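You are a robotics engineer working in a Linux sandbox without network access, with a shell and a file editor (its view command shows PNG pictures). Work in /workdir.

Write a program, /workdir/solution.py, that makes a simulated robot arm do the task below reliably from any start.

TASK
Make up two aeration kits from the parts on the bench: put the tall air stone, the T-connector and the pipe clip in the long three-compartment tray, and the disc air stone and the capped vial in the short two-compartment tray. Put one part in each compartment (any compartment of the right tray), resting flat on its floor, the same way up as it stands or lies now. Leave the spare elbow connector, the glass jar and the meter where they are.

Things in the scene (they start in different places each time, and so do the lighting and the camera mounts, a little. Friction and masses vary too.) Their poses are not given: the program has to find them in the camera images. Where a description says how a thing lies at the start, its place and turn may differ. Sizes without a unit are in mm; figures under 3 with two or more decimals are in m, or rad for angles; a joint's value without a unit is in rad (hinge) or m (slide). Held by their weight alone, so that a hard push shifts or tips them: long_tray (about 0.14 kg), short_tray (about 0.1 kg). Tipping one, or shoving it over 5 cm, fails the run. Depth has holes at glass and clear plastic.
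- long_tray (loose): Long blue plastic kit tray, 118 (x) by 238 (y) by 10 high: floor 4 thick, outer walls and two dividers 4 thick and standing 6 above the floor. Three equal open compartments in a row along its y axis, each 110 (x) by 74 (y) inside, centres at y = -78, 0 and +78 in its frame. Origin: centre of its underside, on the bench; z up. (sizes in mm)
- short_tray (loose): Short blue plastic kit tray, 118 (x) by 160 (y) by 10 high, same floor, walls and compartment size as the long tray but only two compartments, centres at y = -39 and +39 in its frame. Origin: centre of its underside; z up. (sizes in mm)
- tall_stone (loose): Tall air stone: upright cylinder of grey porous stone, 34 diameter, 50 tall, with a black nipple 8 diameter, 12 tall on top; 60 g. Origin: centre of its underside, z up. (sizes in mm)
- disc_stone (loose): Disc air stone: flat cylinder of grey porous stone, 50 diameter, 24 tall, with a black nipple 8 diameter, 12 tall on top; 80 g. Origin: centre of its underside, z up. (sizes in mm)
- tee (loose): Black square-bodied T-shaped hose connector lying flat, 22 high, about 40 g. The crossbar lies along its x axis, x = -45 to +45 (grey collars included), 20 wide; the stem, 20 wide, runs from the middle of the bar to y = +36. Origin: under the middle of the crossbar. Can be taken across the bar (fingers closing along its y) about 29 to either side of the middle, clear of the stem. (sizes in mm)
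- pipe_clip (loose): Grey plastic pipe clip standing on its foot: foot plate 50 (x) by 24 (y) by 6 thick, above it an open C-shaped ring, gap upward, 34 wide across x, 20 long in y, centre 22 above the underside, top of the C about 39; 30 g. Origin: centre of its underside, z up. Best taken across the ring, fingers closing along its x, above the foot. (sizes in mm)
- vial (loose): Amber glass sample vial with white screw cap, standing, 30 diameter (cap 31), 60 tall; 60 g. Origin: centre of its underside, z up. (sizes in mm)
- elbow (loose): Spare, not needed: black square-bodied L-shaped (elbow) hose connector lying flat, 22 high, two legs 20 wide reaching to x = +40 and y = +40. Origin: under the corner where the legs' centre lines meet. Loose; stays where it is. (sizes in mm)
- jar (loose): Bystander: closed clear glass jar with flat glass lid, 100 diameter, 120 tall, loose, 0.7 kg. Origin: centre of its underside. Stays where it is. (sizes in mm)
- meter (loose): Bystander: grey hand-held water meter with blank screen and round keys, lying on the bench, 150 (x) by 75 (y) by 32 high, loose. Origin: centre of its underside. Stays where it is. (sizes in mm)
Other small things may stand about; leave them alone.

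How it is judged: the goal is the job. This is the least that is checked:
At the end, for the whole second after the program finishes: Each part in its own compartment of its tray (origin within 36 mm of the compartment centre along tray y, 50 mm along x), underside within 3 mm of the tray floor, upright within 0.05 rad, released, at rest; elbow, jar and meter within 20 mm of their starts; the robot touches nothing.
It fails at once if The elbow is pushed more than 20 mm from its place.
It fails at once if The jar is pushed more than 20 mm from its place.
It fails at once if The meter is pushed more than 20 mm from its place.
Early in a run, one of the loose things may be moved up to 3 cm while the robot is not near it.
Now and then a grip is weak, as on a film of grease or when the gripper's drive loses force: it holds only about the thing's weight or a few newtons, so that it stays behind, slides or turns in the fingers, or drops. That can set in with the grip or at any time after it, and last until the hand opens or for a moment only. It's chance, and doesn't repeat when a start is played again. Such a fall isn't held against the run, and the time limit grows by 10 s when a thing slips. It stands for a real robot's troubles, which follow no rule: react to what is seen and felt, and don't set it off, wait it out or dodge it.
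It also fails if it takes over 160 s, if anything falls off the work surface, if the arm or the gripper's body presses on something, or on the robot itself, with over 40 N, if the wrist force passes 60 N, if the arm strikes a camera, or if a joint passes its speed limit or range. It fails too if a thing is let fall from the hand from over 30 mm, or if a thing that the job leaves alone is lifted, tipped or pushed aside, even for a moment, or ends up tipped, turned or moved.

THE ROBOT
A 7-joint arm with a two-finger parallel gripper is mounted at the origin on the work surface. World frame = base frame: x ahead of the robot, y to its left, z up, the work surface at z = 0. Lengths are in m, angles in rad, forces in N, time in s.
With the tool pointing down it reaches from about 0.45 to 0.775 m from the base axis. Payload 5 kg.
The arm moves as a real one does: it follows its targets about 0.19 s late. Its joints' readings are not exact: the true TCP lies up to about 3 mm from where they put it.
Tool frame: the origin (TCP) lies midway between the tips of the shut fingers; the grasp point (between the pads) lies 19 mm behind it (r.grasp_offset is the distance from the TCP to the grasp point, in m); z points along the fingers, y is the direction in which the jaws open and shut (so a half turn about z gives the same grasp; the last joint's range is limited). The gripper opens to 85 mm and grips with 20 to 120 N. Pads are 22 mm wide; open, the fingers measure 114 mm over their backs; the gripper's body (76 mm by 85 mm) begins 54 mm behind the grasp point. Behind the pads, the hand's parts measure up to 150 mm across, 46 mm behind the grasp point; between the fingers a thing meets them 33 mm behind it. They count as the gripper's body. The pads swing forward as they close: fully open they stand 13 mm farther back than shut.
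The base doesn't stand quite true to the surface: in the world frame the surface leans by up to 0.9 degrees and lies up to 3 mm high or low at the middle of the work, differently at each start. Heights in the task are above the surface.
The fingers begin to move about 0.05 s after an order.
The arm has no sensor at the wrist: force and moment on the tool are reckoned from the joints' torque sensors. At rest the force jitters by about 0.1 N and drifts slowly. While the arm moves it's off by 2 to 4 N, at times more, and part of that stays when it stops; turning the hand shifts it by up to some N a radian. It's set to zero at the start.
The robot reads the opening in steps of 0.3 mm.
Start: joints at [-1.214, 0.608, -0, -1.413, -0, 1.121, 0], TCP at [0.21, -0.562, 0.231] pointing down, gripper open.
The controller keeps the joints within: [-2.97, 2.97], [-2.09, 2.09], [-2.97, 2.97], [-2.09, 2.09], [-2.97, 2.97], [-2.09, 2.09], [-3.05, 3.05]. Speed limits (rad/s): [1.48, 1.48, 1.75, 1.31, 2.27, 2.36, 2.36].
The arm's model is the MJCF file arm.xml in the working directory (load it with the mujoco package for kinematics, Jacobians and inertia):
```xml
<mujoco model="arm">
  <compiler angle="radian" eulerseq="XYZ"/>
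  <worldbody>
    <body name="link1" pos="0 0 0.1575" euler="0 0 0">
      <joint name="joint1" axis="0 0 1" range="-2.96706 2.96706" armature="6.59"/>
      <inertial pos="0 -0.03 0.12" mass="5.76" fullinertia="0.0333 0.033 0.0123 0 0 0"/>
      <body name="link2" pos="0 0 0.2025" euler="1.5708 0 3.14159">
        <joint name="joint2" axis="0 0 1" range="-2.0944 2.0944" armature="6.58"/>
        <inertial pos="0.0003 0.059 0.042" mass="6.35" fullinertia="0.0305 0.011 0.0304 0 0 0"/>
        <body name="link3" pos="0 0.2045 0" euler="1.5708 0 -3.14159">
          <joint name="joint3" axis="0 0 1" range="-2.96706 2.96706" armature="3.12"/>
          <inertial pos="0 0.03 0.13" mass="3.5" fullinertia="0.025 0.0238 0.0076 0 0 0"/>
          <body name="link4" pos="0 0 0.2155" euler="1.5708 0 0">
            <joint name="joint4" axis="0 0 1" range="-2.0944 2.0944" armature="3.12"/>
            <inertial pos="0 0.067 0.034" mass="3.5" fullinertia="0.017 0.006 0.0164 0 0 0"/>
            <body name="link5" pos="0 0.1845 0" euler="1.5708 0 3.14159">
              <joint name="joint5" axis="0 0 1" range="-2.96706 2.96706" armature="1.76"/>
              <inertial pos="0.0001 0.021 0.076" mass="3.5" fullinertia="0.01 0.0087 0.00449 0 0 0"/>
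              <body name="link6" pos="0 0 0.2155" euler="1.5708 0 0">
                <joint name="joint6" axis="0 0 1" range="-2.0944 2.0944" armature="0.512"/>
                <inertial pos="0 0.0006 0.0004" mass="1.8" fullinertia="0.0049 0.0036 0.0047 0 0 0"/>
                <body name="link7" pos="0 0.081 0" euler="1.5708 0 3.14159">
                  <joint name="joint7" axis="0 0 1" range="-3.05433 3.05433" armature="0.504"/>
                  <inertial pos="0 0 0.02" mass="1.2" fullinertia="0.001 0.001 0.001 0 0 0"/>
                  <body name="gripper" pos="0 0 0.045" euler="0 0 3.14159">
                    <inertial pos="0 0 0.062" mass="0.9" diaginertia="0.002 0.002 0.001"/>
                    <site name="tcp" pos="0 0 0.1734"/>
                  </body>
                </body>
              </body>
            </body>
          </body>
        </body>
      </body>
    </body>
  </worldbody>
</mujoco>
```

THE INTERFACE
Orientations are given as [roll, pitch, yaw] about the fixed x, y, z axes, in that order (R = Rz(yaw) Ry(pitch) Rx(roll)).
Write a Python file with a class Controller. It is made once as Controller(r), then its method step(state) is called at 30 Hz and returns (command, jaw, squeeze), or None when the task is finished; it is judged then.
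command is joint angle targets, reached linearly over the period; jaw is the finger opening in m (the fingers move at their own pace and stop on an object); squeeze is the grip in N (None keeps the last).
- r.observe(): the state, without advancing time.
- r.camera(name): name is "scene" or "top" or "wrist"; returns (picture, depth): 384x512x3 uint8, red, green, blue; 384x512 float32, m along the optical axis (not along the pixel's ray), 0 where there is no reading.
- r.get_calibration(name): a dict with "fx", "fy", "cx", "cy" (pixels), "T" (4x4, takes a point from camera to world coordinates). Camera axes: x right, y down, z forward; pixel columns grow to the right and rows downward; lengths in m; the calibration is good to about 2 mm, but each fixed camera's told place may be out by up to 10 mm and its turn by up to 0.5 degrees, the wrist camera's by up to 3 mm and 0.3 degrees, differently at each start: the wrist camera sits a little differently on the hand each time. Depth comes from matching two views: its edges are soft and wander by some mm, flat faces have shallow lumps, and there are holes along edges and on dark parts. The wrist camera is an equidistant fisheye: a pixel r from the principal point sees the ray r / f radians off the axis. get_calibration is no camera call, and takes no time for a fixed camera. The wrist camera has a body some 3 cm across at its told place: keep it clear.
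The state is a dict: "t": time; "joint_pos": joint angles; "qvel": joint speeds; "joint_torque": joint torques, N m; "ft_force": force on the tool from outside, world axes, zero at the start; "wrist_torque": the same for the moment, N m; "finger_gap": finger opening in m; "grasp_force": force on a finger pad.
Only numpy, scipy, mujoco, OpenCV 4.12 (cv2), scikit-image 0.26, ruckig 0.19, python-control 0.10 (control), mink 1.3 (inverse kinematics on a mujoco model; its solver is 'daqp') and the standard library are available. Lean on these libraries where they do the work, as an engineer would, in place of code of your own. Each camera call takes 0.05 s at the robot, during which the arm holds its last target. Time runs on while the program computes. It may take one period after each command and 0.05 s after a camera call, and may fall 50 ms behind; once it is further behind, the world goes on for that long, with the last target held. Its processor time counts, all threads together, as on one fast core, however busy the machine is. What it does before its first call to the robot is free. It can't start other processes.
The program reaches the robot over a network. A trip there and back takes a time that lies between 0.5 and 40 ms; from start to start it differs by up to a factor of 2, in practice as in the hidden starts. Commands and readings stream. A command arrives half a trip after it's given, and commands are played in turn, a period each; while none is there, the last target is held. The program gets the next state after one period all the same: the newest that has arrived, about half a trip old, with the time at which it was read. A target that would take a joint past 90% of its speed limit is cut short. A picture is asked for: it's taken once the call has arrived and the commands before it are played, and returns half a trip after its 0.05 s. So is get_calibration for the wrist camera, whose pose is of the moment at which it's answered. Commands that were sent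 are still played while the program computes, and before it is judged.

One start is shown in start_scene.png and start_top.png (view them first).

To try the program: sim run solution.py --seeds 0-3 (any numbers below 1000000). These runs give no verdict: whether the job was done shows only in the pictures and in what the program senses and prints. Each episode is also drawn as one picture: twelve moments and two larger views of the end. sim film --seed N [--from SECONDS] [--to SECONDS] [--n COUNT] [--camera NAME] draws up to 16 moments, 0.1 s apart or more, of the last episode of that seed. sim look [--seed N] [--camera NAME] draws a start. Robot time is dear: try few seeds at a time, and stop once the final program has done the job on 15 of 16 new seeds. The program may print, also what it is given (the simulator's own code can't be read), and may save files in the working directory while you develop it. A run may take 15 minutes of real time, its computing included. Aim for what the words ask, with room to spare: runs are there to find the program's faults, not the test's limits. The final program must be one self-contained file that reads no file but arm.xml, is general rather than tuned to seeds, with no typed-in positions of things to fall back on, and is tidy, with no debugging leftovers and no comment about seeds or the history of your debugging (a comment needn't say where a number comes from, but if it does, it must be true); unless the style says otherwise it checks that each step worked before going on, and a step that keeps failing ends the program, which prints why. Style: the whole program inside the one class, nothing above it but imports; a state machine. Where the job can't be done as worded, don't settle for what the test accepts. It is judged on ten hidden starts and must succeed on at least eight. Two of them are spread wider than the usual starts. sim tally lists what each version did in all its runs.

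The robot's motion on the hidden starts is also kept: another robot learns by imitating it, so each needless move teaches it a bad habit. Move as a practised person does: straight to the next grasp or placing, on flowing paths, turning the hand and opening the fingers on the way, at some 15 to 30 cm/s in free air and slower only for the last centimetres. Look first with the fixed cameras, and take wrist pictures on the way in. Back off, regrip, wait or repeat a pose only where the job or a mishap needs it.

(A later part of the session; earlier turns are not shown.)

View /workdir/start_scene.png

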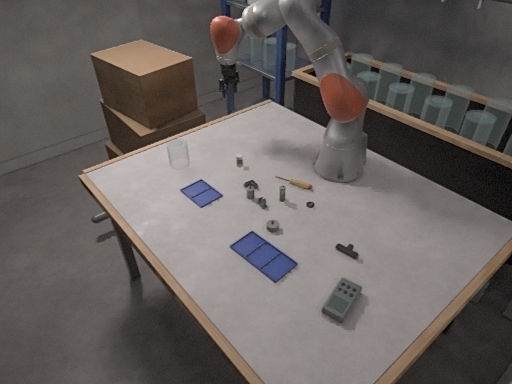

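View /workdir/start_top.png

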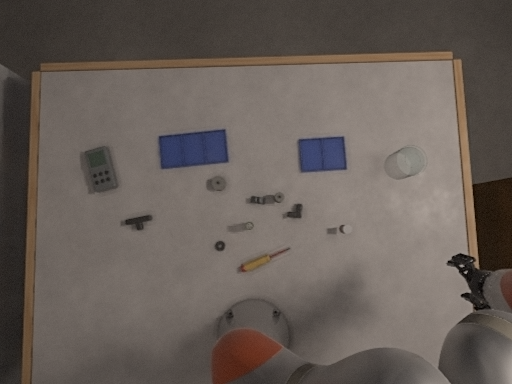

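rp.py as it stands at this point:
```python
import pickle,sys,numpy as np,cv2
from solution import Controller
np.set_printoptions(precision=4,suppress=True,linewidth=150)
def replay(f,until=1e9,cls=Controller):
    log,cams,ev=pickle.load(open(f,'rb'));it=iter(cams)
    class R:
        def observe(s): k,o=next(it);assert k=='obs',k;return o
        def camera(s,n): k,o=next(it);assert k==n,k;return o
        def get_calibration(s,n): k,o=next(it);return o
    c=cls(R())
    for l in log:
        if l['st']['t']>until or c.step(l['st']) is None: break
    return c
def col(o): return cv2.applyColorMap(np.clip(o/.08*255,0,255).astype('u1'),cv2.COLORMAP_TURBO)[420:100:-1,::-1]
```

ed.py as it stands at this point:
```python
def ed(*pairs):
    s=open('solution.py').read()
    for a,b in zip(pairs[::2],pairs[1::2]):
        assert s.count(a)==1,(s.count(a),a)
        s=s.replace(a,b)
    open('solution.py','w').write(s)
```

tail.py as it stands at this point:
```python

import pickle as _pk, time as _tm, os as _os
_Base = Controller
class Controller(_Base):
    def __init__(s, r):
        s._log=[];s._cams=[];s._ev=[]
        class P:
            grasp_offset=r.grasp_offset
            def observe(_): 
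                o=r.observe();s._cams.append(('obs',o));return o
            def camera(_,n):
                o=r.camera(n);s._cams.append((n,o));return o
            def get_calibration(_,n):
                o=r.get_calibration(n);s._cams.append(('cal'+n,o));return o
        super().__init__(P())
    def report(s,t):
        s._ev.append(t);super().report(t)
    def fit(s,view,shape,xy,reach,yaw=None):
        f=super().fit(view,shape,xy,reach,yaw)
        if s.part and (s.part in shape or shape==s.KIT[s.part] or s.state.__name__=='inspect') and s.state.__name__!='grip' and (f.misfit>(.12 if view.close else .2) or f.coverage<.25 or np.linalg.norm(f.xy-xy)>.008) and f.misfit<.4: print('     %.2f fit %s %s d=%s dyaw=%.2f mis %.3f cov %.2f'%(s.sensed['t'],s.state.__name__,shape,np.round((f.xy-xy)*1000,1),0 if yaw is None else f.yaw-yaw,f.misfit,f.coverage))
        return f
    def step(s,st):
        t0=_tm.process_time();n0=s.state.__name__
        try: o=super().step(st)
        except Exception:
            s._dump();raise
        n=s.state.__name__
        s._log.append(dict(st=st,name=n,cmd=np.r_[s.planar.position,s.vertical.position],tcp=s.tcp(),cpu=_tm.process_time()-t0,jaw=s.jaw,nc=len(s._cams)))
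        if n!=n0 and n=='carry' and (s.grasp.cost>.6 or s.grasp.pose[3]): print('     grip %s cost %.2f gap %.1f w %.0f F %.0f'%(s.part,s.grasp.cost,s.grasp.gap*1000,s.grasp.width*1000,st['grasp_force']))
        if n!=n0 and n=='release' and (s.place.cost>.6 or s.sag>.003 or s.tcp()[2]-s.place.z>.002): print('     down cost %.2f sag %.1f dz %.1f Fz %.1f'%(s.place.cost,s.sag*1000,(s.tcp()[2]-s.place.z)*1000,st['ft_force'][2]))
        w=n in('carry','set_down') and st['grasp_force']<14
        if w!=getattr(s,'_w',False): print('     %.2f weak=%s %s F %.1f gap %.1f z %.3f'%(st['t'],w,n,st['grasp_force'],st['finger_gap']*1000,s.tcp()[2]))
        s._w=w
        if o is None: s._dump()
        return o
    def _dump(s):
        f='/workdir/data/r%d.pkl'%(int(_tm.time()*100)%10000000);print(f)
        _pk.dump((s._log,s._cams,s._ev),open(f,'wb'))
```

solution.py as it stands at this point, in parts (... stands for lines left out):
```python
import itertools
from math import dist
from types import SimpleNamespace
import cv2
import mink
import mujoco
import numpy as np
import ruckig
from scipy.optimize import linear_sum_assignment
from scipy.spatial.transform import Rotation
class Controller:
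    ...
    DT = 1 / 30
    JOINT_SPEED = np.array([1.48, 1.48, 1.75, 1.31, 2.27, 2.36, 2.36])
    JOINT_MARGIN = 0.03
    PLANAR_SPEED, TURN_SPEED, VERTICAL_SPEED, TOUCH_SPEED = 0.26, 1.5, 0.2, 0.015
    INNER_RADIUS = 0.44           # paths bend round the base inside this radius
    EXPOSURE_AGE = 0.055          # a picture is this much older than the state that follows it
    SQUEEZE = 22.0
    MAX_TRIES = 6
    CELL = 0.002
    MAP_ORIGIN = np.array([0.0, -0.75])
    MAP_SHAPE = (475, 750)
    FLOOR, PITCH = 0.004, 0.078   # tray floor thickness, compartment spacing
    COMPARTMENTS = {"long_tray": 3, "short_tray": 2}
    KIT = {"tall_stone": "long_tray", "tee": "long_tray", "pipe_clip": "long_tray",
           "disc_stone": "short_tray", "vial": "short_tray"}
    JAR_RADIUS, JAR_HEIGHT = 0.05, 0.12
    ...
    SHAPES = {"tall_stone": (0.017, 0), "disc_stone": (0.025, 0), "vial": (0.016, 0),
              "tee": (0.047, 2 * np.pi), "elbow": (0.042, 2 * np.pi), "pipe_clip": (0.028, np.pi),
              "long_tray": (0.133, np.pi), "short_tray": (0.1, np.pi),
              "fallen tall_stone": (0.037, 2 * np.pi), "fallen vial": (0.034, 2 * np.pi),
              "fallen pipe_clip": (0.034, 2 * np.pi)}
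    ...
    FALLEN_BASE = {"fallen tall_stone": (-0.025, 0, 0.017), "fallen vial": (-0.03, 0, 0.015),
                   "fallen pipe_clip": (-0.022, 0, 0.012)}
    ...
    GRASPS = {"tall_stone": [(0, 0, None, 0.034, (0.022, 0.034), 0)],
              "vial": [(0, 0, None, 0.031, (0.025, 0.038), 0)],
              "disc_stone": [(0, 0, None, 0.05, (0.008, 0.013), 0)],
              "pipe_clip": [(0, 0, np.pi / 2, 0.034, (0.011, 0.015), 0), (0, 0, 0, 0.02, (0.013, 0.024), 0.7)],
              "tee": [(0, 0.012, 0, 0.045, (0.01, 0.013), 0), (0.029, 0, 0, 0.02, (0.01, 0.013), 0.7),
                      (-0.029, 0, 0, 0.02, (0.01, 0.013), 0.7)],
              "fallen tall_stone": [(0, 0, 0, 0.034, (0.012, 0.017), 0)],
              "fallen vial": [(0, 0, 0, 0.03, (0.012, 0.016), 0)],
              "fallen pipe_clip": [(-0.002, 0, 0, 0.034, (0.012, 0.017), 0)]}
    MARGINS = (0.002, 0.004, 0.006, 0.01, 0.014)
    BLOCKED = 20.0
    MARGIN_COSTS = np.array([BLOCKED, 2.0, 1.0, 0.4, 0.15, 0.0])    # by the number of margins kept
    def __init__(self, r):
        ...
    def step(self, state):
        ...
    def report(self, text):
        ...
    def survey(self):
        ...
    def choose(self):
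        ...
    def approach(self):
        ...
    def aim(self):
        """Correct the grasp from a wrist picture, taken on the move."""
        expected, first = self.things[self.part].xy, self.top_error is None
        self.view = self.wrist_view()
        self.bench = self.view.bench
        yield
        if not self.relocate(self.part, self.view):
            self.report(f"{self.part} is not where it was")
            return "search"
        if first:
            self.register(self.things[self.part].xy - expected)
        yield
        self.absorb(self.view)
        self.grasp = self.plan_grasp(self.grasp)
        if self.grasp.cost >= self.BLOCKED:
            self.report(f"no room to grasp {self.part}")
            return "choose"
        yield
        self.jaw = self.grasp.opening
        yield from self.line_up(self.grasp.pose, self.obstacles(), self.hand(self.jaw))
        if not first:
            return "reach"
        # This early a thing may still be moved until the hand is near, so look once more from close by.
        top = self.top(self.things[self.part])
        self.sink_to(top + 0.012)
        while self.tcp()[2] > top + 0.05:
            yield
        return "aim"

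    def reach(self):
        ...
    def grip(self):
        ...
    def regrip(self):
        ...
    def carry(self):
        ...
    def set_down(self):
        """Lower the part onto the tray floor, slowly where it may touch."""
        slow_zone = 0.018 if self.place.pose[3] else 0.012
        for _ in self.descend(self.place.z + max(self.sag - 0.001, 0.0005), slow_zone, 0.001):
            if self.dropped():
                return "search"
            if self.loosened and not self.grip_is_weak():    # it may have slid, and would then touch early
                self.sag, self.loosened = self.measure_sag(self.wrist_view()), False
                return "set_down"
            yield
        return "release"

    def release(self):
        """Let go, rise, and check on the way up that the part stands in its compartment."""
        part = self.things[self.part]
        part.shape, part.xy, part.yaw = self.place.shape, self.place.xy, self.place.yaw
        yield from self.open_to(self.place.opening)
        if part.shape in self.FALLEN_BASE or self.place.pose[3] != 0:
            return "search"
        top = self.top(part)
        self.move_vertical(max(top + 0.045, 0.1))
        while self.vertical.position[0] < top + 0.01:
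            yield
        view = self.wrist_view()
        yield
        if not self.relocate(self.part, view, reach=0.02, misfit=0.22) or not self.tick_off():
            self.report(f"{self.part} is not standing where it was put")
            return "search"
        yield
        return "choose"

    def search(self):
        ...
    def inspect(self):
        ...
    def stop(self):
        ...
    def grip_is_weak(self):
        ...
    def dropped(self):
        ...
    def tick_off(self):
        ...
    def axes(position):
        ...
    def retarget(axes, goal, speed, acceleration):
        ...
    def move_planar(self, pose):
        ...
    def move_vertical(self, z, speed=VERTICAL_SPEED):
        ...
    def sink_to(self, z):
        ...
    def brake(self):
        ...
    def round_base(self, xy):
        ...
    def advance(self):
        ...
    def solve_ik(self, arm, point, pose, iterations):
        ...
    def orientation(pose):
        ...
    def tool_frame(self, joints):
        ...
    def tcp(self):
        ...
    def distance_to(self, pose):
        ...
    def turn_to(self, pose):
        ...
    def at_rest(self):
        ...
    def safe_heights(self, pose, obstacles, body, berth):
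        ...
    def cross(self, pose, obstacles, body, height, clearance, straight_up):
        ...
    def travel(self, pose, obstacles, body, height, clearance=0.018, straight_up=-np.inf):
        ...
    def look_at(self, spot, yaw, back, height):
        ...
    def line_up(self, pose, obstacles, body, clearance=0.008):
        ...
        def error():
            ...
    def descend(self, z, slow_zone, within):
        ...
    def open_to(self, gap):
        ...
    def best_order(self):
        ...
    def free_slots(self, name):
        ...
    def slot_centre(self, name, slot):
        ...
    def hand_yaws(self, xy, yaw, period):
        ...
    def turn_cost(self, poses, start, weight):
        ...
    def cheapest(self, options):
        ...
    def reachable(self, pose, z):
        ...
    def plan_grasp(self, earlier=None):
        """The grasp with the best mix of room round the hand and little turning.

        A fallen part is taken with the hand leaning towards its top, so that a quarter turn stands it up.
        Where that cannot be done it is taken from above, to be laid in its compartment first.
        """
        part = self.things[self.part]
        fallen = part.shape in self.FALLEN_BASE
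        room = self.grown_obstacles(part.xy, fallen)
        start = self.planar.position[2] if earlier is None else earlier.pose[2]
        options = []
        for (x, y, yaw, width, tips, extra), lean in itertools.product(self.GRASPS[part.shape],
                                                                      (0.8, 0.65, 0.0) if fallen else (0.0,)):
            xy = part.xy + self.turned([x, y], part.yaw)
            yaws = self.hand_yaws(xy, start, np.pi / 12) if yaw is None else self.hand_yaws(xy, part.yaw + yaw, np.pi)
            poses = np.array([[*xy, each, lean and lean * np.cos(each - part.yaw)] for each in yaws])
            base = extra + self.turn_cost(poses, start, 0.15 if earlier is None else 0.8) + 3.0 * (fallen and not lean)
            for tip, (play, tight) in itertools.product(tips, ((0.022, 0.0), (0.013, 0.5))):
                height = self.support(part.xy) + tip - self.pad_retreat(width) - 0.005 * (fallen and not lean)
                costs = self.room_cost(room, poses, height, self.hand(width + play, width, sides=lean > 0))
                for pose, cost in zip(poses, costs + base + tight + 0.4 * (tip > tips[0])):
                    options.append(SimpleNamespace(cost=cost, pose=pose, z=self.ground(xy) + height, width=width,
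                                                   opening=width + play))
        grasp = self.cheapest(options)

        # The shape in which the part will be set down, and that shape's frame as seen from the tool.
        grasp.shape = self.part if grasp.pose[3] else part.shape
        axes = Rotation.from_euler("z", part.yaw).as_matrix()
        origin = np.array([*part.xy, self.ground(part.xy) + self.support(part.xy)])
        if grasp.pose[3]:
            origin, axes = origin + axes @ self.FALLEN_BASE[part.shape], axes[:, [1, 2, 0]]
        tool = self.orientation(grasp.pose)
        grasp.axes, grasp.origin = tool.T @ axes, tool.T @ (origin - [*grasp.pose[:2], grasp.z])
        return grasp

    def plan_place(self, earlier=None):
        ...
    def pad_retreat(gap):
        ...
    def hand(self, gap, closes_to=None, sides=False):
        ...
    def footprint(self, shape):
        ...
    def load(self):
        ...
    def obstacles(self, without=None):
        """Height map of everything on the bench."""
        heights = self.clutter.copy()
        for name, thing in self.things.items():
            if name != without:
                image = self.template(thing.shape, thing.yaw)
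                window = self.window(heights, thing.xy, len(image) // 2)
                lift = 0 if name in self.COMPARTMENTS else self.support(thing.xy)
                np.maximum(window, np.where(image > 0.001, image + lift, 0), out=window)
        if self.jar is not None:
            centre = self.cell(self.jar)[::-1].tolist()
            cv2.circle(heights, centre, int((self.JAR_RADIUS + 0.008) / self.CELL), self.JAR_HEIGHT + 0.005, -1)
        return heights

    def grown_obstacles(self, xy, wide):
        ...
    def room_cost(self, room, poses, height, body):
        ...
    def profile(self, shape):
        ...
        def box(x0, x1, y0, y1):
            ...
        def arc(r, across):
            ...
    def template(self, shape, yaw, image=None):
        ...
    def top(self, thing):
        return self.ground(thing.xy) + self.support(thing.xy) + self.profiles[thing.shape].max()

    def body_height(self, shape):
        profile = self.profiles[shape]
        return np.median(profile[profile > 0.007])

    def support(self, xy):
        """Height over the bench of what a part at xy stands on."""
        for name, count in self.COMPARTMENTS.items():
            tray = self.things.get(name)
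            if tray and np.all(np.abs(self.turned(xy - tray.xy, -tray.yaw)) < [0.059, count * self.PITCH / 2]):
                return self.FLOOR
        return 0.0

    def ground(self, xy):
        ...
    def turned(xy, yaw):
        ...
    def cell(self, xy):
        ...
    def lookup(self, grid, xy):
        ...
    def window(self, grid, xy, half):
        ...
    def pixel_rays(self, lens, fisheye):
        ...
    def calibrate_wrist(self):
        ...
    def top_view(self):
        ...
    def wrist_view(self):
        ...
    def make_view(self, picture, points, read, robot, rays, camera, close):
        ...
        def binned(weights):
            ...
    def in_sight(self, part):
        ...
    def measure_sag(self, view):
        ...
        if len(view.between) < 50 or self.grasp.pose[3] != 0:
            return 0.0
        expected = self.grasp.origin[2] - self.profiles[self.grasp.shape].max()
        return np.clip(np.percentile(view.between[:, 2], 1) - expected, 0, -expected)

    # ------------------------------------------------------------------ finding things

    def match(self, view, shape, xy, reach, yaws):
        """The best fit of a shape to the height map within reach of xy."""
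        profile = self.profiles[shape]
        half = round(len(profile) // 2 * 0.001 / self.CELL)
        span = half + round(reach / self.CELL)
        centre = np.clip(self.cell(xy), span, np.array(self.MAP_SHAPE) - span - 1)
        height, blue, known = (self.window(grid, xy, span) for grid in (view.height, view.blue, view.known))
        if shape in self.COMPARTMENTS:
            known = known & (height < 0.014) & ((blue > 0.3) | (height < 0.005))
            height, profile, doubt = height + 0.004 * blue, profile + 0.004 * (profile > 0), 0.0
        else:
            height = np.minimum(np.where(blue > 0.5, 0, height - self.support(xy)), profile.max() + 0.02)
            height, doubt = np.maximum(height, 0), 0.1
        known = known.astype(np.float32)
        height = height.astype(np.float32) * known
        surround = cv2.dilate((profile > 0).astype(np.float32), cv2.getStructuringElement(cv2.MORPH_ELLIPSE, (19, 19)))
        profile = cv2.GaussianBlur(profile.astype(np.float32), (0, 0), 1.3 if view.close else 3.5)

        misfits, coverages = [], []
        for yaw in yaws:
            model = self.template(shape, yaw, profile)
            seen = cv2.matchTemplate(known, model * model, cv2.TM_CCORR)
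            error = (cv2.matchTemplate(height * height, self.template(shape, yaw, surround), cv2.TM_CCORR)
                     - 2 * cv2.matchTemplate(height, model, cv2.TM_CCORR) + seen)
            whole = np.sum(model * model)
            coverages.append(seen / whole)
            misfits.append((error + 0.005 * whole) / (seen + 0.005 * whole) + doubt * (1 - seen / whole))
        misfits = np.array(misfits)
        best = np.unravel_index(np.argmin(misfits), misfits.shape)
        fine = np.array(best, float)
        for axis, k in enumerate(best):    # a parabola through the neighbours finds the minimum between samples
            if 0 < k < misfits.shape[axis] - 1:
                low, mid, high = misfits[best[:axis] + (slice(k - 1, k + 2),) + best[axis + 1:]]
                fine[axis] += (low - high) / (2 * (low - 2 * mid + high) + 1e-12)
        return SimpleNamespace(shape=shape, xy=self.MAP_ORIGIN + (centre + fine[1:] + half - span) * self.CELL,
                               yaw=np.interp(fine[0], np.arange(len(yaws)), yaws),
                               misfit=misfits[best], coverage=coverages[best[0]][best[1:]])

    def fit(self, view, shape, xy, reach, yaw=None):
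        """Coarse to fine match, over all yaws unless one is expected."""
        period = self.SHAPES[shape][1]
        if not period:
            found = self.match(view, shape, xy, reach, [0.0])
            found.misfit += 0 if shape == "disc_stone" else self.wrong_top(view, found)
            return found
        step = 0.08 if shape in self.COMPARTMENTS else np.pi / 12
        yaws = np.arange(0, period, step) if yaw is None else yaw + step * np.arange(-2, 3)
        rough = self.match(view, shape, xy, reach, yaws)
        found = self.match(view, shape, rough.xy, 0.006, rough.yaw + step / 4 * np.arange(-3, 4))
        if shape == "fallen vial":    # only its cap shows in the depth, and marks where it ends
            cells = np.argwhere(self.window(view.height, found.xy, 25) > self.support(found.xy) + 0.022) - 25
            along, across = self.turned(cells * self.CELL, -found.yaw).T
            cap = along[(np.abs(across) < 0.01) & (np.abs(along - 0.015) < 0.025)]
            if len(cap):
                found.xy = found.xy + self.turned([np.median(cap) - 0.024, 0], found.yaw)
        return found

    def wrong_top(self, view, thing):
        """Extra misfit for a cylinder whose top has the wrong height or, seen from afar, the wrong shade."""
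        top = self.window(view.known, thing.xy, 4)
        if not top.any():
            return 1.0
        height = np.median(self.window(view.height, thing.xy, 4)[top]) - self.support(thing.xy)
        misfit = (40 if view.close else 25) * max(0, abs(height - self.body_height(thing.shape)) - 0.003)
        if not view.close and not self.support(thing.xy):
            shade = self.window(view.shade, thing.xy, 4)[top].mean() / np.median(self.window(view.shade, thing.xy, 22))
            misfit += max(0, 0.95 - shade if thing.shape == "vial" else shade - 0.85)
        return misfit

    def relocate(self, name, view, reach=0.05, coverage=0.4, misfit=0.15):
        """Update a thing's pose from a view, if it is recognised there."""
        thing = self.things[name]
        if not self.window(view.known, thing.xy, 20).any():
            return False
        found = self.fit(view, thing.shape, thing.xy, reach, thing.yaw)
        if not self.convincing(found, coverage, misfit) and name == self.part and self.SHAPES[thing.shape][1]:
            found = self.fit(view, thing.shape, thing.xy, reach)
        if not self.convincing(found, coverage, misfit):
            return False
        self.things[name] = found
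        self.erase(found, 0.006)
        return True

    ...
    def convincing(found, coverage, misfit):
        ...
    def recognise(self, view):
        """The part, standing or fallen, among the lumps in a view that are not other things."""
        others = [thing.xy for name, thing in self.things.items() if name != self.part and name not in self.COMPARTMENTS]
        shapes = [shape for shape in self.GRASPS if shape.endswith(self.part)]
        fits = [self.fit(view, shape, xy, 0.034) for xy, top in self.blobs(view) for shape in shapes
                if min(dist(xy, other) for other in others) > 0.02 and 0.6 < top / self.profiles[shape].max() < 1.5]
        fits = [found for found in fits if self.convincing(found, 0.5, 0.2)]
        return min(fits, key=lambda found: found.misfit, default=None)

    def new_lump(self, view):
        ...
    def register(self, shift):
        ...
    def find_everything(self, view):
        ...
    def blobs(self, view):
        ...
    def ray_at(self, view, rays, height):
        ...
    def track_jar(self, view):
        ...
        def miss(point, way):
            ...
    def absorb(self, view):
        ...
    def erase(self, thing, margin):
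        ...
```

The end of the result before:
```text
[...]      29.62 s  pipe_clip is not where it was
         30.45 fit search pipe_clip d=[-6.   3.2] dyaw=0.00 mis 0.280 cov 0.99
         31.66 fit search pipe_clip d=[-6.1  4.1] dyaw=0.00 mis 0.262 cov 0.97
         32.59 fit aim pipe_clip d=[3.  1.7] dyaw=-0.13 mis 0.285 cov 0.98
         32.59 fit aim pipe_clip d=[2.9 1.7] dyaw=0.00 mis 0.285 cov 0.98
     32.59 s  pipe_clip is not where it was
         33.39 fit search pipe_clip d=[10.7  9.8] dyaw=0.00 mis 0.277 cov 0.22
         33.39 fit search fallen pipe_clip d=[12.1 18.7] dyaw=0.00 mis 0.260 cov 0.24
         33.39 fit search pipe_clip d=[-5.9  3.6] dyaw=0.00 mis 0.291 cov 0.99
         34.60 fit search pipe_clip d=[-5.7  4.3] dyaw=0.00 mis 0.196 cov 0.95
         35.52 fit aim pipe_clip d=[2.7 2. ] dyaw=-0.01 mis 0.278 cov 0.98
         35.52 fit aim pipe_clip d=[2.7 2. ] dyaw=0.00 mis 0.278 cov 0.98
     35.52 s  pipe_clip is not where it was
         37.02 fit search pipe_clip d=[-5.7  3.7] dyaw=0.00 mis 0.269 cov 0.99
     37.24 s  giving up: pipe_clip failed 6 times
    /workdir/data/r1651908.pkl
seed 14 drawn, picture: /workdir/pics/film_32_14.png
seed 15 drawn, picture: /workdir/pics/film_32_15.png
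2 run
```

```bash
cd /workdir; cat > t.py <<'E'
from rp import *
f='data/r1645596.pkl'
c=replay(f,10.9);print(c.state.__name__,c.things['tall_stone'],c.things['long_tray'],c.grasp,sep='\n')
a=col(c.obstacles())
c=replay(f);print(c.grasp,c.place,sep='\n')
cv2.imwrite('a.png',cv2.resize(np.vstack([a,col(c.obstacles())]),None,fx=2,fy=2))
E
python t.py
```

View /workdir/a.png

View /workdir/pics/film_32_15.png

```text
set_down
namespace(shape='tall_stone', xy=array([ 0.4417, -0.2237]), yaw=np.float64(0.0), misfit=np.float32(0.034903694), coverage=np.float32(0.995802))
namespace(shape='long_tray', xy=array([0.5595, 0.2699]), yaw=np.float64(0.16089851204939234), misfit=np.float32(0.018254038), coverage=np.float32(0.76419806))
namespace(cost=np.float64(0.022217317143551667), pose=array([ 0.4417, -0.2237, -1.2142,  0.    ]), z=np.float64(0.024243789059281144), width=0.034, opening=0.056, shape='tall_stone', axes=array([[ 0.3491, -0.9371,  0.    ],
       [-0.9371, -0.3491,  0.    ],
       [-0.    , -0.    , -1.    ]]), origin=array([ 0.    , -0.    ,  0.0209]), gap=0.03312)
 13.00 s  tall_stone is not standing where it was put
 14.33 s  tall_stone is not where it was
namespace(cost=np.float64(5.637882380966705), pose=array([0.4719, 0.3172, 0.357 , 0.    ]), z=np.float64(0.011223111441215097), width=0.034, opening=0.056, shape='fallen tall_stone', axes=array([[-1.,  0.,  0.],
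       [ 0.,  1.,  0.],
       [ 0.,  0., -1.]]), origin=array([-0.    , -0.    ,  0.0109]))
namespace(cost=np.float64(0.1266382777490966), pose=array([ 0.547 ,  0.3469, -1.2142,  0.    ]), z=np.float64(0.025785252732115408), slot=2, opening=0.046, shape='tall_stone', xy=array([0.547 , 0.3469]), yaw=np.float64(-9.992007221626409e-15))
```

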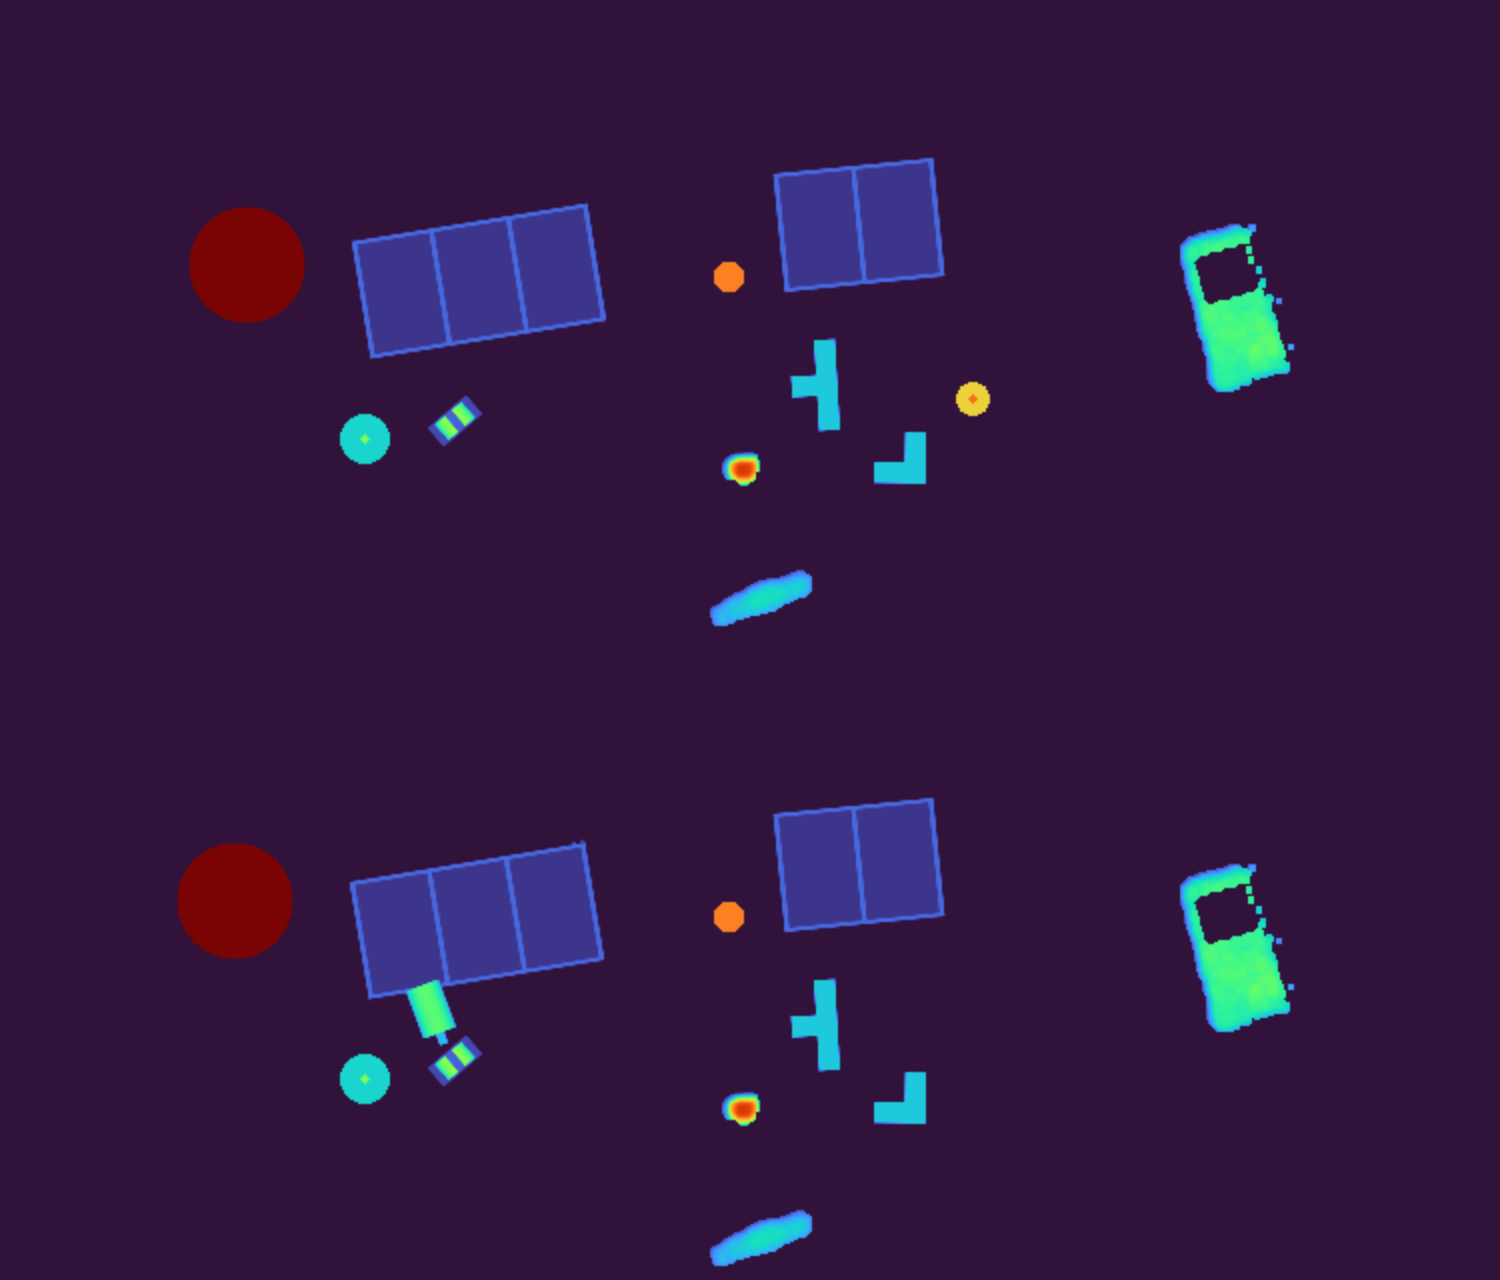

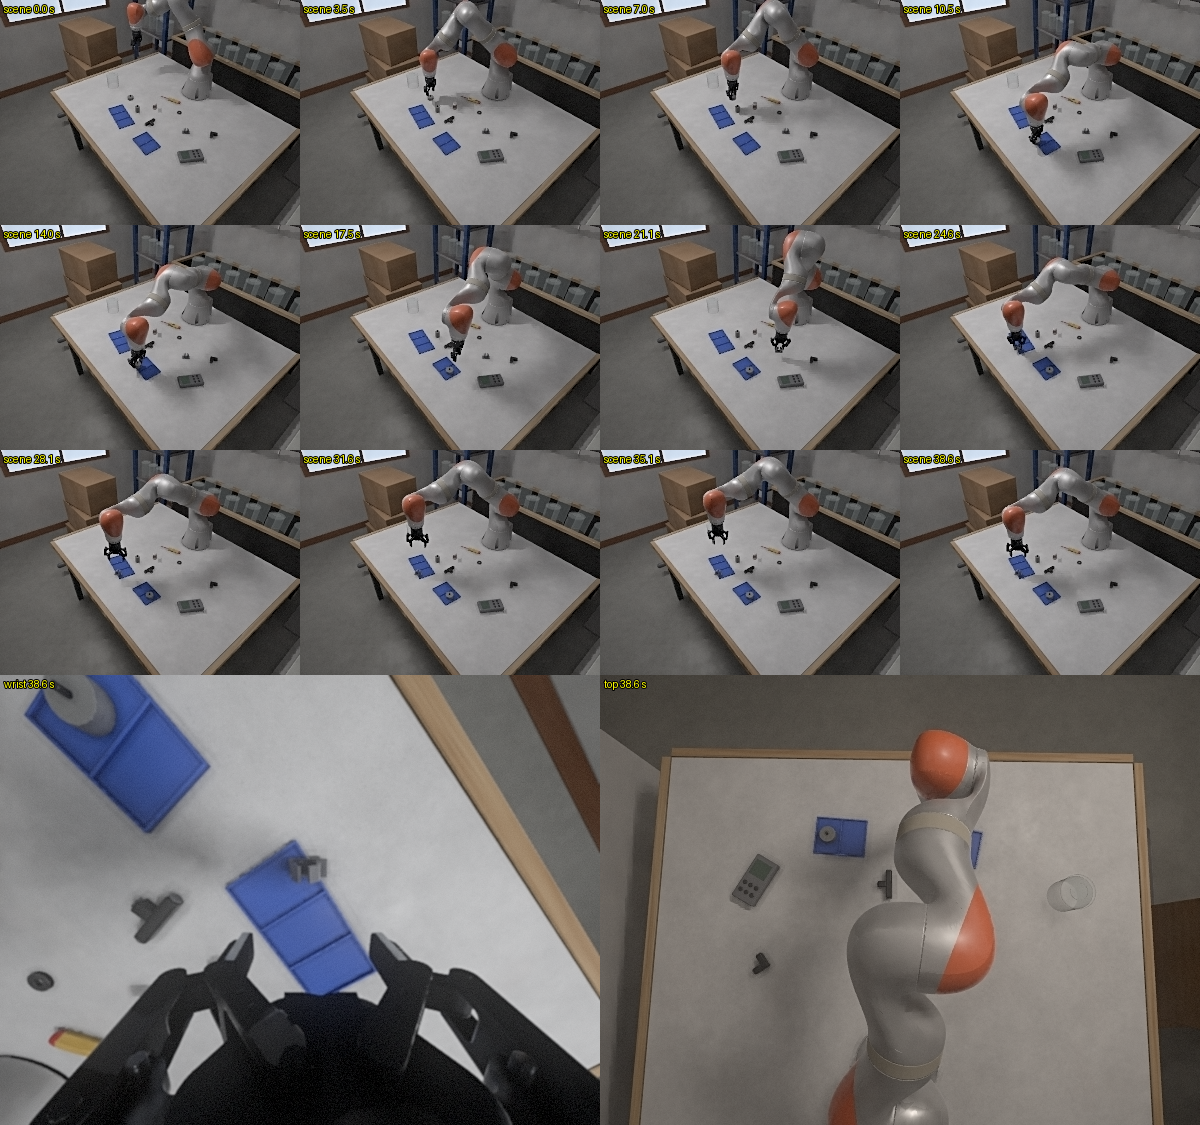

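```bash
cd /workdir; python - <<'E'
from ed import ed
ed(' - 0.005 * (fallen and not lean)','',
'height = self.support(part.xy) + tip','height = self.underside(part) + tip',
'self.ground(part.xy) + self.support(part.xy)])','self.ground(part.xy) + self.underside(part)])',
'self.ground(thing.xy) + self.support(thing.xy) + self.profiles','self.ground(thing.xy) + self.underside(thing) + self.profiles',
'''    def support(self, xy):
        """Height over the bench of what a part at xy stands on."""''','''    def underside(self, thing):
        """Height over the bench of a part's underside. One that is perched on a tray's wall stands higher."""
        return self.support(thing.xy) + thing.perch

    def support(self, xy, margin=0.0):
        """Height over the bench of the tray floor, if there is one within margin of xy."""''',
'np.abs(self.turned(xy - tray.xy, -tray.yaw)) < [0.059','np.abs(self.turned(xy - tray.xy, -tray.yaw)) - margin < [0.059',
'else self.support(thing.xy)\n','else self.underside(thing)\n',
'def match(self, view, shape, xy, reach, yaws):','def match(self, view, shape, xy, reach, yaws, perch):',
'height - self.support(xy)), profile','height - self.support(xy) - perch), profile',
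'misfit=misfits[best], coverage','perch=perch, misfit=misfits[best], coverage',
'def fit(self, view, shape, xy, reach, yaw=None):','def fit(self, view, shape, xy, reach, yaw=None, perch=0.0):',
'reach, [0.0])','reach, [0.0], perch)','reach, yaws)\n        found','reach, yaws, perch)\n        found','np.arange(-3, 4))\n','np.arange(-3, 4), perch)\n',
'self.support(found.xy) + 0.022','self.underside(found) + 0.022',
'[top]) - self.support(thing.xy)','[top]) - self.underside(thing)',
'(40 if view.close else 25)','(60 if view.close else 25)',
'reach, thing.yaw)','reach, thing.yaw, thing.perch)','found = self.fit(view, thing.shape, thing.xy, reach)','found = self.fit(view, thing.shape, thing.xy, reach, None, thing.perch)',
'''        fits = [self.fit(view, shape, xy, 0.034) for xy, top in self.blobs(view) for shape in shapes
                if min(dist(xy, other) for other in others) > 0.02 and 0.6 < top / self.profiles[shape].max() < 1.5]
        fits = [found for found in fits if self.convincing(found, 0.5, 0.2)]
        return min(fits, key=lambda found: found.misfit, default=None)''',
'''        fits = []
        for (xy, top), shape in itertools.product(self.blobs(view), shapes):
            if min(dist(xy, other) for other in others) > 0.02 and 0.6 < top / self.profiles[shape].max() < 1.6:
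                perches = (0.0, 0.006) if self.support(xy, 0.025) else (0.0,)
                fits += [self.fit(view, shape, xy, 0.034, None, perch) for perch in perches]
        fits = [found for found in fits if self.convincing(found, 0.5, 0.24)]
        return min(fits, key=lambda found: found.misfit + 2 * found.perch, default=None)''',
'if not self.relocate(self.part, self.view):','if not self.relocate(self.part, self.view, misfit=0.16 if self.tries[self.part] == 1 else 0.28):',
'part.shape, part.xy, part.yaw = self.place.shape, self.place.xy, self.place.yaw','part.shape, part.xy, part.yaw, part.perch = self.place.shape, self.place.xy, self.place.yaw, 0.0',
'        slow_zone = 0.018 if self.place.pose[3] else 0.012','        slow_zone = 0.018 if self.place.pose[3] or self.things[self.part].perch else 0.012')
E
sed -i 's/def fit(s,view,shape,xy,reach,yaw=None)/def fit(s,view,shape,xy,reach,yaw=None,perch=0.)/; s/fit(view,shape,xy,reach,yaw)/fit(view,shape,xy,reach,yaw,perch)/' tail.py
cat solution.py tail.py wall.py > dbgwall.py; sim run dbgwall.py --seeds 14,15,16
```

```text
seed 14: ran (67.29 s, 1.01 s of it while the program computed)
  peaks (forces smoothed over 0.04 s; joint_speed as a share of its limit): {'wrist_N': 17.62, 'joint_speed': 0.77}
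  printed:
         WALL tall_stone
     10.36 s  tall_stone is not standing where it was put
         10.79 fit search tall_stone d=[-0.1  0.8] dyaw=0.00 mis 0.249 cov 0.99
     16.06 s  tall_stone placed
         21.03 fit carry short_tray d=[-15.4   5.1] dyaw=0.00 mis 0.017 cov 0.90
         WALL disc_stone
     24.23 s  disc_stone is not standing where it was put
         24.79 fit search disc_stone d=[-26.3   3.5] dyaw=0.00 mis 0.370 cov 0.21
         down cost 0.45 sag 2.9 dz 6.0 Fz 9.4
     29.53 s  disc_stone placed
         WALL vial
     36.12 s  vial is not standing where it was put
         36.56 fit search fallen vial d=[-24.4   2.3] dyaw=0.00 mis 0.234 cov 0.30
         36.56 fit search fallen vial d=[-24.3   2.4] dyaw=0.00 mis 0.261 cov 0.29
         37.20 fit search fallen vial d=[-24.4   2. ] dyaw=0.00 mis 0.232 cov 0.31
         37.20 fit search fallen vial d=[-23.    2.1] dyaw=0.00 mis 0.252 cov 0.29
         grip vial cost 0.99 gap 28.6 w 30 F 23
         40.12 weak=True carry F 5.8 gap 29.3 z 0.024
         40.16 weak=False carry F 25.6 gap 28.6 z 0.024
         46.77 fit search fallen vial d=[2.6 9.6] dyaw=0.00 mis 0.090 cov 0.66
         46.77 fit search vial d=[-0.6 -0.6] dyaw=0.00 mis 0.245 cov 0.99
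     47.02 s  vial placed
         WALL tee
     53.88 s  tee is not standing where it was put
         54.52 fit search tee d=[-0.9 -6. ] dyaw=0.00 mis 0.131 cov 0.96
         down cost 0.01 sag 0.0 dz 5.8 Fz 7.1
     59.26 s  tee placed
         THROW pipe_clip
         64.12 weak=True set_down F 0.0 gap 34.8 z 0.037
         64.19 weak=False search F 0.0 gap 44.2 z 0.037
         65.36 fit search pipe_clip d=[-0.6 -1.3] dyaw=0.00 mis 0.123 cov 0.89
     65.57 s  pipe_clip placed
     65.63 s  both kits are complete
    /workdir/data/r1670486.pkl
seed 15: stopped at 106.07 s: the program stopped with an error, or used up its computing time (106.07 s, 3.27 s of it while the program computed)
  peaks (forces smoothed over 0.04 s; joint_speed as a share of its limit): {'wrist_N': 18.93, 'joint_speed': 0.74}
  printed:
    Traceback (most recent call last):
      File "/workdir/dbgwall.py", line 1234, in step
        if o is None: s._dump()
                      ~~~~~~~^^
      File "/workdir/dbgwall.py", line 1238, in _dump
        _pk.dump((s._log,s._cams,s._ev),open(f,'wb'))
        ~~~~~~~~^^^^^^^^^^^^^^^^^^^^^^^^^^^^^^^^^^^^^
    OSError: [Errno 27] File too large
         WALL disc_stone
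      9.87 s  disc_stone is not standing where it was put
         10.43 fit search disc_stone d=[-9.9  5. ] dyaw=0.00 mis 0.283 cov 0.72
         down cost 0.49 sag 2.0 dz 5.7 Fz 13.3
     15.45 s  disc_stone placed
         WALL pipe_clip
     23.88 s  pipe_clip is not standing where it was put
         24.42 fit search pipe_clip d=[ 5.4 -5.1] dyaw=0.00 mis 0.170 cov 0.89
         down cost 0.03 sag 1.5 dz 5.2 Fz 12.4
     29.16 s  pipe_clip placed
         THROW vial
         35.02 weak=True set_down F 0.0 gap 32.8 z 0.053
         35.08 weak=False search F 0.0 gap 41.7 z 0.053
         36.18 fit search fallen vial d=[ 4.1 12.4] dyaw=0.00 mis 0.292 cov 0.61
         36.18 fit search fallen vial d=[ -7.7 -15.1] dyaw=0.00 mis 0.332 cov 0.83
         36.18 fit search fallen vial d=[-21.2  -7.6] dyaw=0.00 mis 0.280 cov 0.23
         37.62 fit search short_tray d=[1.4 1.3] dyaw=-0.01 mis 0.065 cov 0.15
         37.62 fit search fallen vial d=[-14.3  11.7] dyaw=0.00 mis 0.203 cov 0.32
         38.73 fit search fallen vial d=[ 13.9 -15.5] dyaw=0.00 mis 0.323 cov 0.33
         39.92 fit search fallen vial d=[ 19.2 -15.8] dyaw=0.00 mis 0.338 cov 0.34
         41.02 fit search fallen vial d=[ 20.2 -13.9] dyaw=0.00 mis 0.296 cov 0.35
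         42.11 fit search fallen vial d=[ 16.6 -17.7] dyaw=0.00 mis 0.308 cov 0.33
         43.28 fit search fallen vial d=[ 18.4 -15.7] dyaw=0.00 mis 0.301 cov 0.33
         44.39 fit search fallen vial d=[ 20.4 -12.6] dyaw=0.00 mis 0.296 cov 0.31
         45.56 fit search fallen vial d=[ 16.7 -17.3] dyaw=0.00 mis 0.281 cov 0.31
         46.18 fit search fallen vial d=[ 16.7 -17.9] dyaw=0.00 mis 0.282 cov 0.31
         grip vial cost 0.42 gap 29.0 w 30 F 25
         55.36 fit search vial d=[ 0.4 -1.1] dyaw=0.00 mis 0.226 cov 0.97
     55.47 s  vial placed
         WALL tee
     62.52 s  tee is not standing where it was put
         63.16 fit search tee d=[-1.7 -5.1] dyaw=0.00 mis 0.162 cov 0.94
         down cost 0.00 sag 0.0 dz 4.6 Fz 8.3
     68.18 s  tee placed
         WALL tall_stone
     74.92 s  tall_stone is not standing where it was put
         grip tall_stone cost 3.02 gap 32.8 w 34 F 23
         down cost 3.00 sag 0.0 dz 1.3 Fz 1.6
         grip tall_stone cost 3.40 gap 32.8 w 34 F 22
         down cost 3.00 sag 0.0 dz 1.3 Fz 2.6
         grip tall_stone cost 3.17 gap 32.8 w 34 F 22
         down cost 3.00 sag 0.0 dz 1.3 Fz 1.2
         grip tall_stone cost 3.42 gap 32.8 w 34 F 22
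         down cost 3.00 sag 0.1 dz 1.3 Fz 1.1
         grip tall_stone cost 3.15 gap 32.8 w 34 F 22
         down cost 3.00 sag 0.0 dz 1.3 Fz 0.9
    106.03 s  giving up: tall_stone failed 6 times
    /workdir/data/r1681773.pkl
seed 16: ran (52.46 s, 0.91 s of it while the program computed)
  peaks (forces smoothed over 0.04 s; joint_speed as a share of its limit): {'wrist_N': 14.6, 'joint_speed': 0.67}
  printed:
         2.69 fit aim tee d=[ 6.2 11.6] dyaw=0.01 mis 0.036 cov 0.96
         7.21 fit carry long_tray d=[-0.3 25.6] dyaw=-0.00 mis 0.038 cov 0.95
         WALL tee
     10.51 s  tee is not standing where it was put
         11.11 fit search tee d=[-5.3 -6.2] dyaw=0.00 mis 0.249 cov 0.98
         11.11 fit search tee d=[-5.9 -6.3] dyaw=0.00 mis 0.104 cov 0.97
         11.53 fit aim tee d=[0.1 0.1] dyaw=-0.00 mis 0.171 cov 0.95
         16.65 fit release tee d=[ 0.3 -1.3] dyaw=0.02 mis 0.122 cov 0.98
     16.65 s  tee placed
         THROW disc_stone
         22.11 weak=True set_down F 9.5 gap 49.7 z 0.035
         22.18 weak=False search F 0.0 gap 58.3 z 0.035
         23.38 fit search short_tray d=[-17.1  -3.3] dyaw=0.20 mis 0.028 cov 0.88
     28.09 s  disc_stone placed
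         32.39 weak=True carry F 10.1 gap 33.8 z 0.100
         32.52 weak=False carry F 29.2 gap 33.1 z 0.100
         THROW pipe_clip
         34.05 weak=True set_down F 11.6 gap 33.8 z 0.039
         34.12 weak=False search F 0.0 gap 42.8 z 0.039
         35.28 fit search pipe_clip d=[-1.9 -2.5] dyaw=0.00 mis 0.138 cov 0.86
     35.49 s  pipe_clip placed
         THROW tall_stone
         40.88 weak=True set_down F 6.4 gap 33.8 z 0.049
         40.95 weak=False search F 0.0 gap 42.8 z 0.049
         42.05 fit search tall_stone d=[-0.1 -0.5] dyaw=0.00 mis 0.207 cov 0.97
     42.25 s  tall_stone placed
         THROW vial
         49.27 weak=True set_down F 5.9 gap 30.7 z 0.056
         49.34 weak=False search F 0.0 gap 39.7 z 0.056
         50.44 fit search fallen vial d=[ -0.8 -23.5] dyaw=0.00 mis 0.104 cov 0.27
         50.44 fit search fallen vial d=[-28.3 -27.9] dyaw=0.00 mis 0.175 cov 0.23
         50.44 fit search vial d=[-0.4 -0.5] dyaw=0.00 mis 0.225 cov 1.00
     50.71 s  vial placed
         50.71 fit inspect tee d=[3.7 4. ] dyaw=-0.01 mis 0.251 cov 0.90
     50.71 s  both kits are complete
    /workdir/data/r1667211.pkl
seed 14 drawn, picture: /workdir/pics/film_35_14.png
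seed 15 drawn, picture: /workdir/pics/film_35_15.png
seed 16 drawn, picture: /workdir/pics/film_35_16.png
3 run
```

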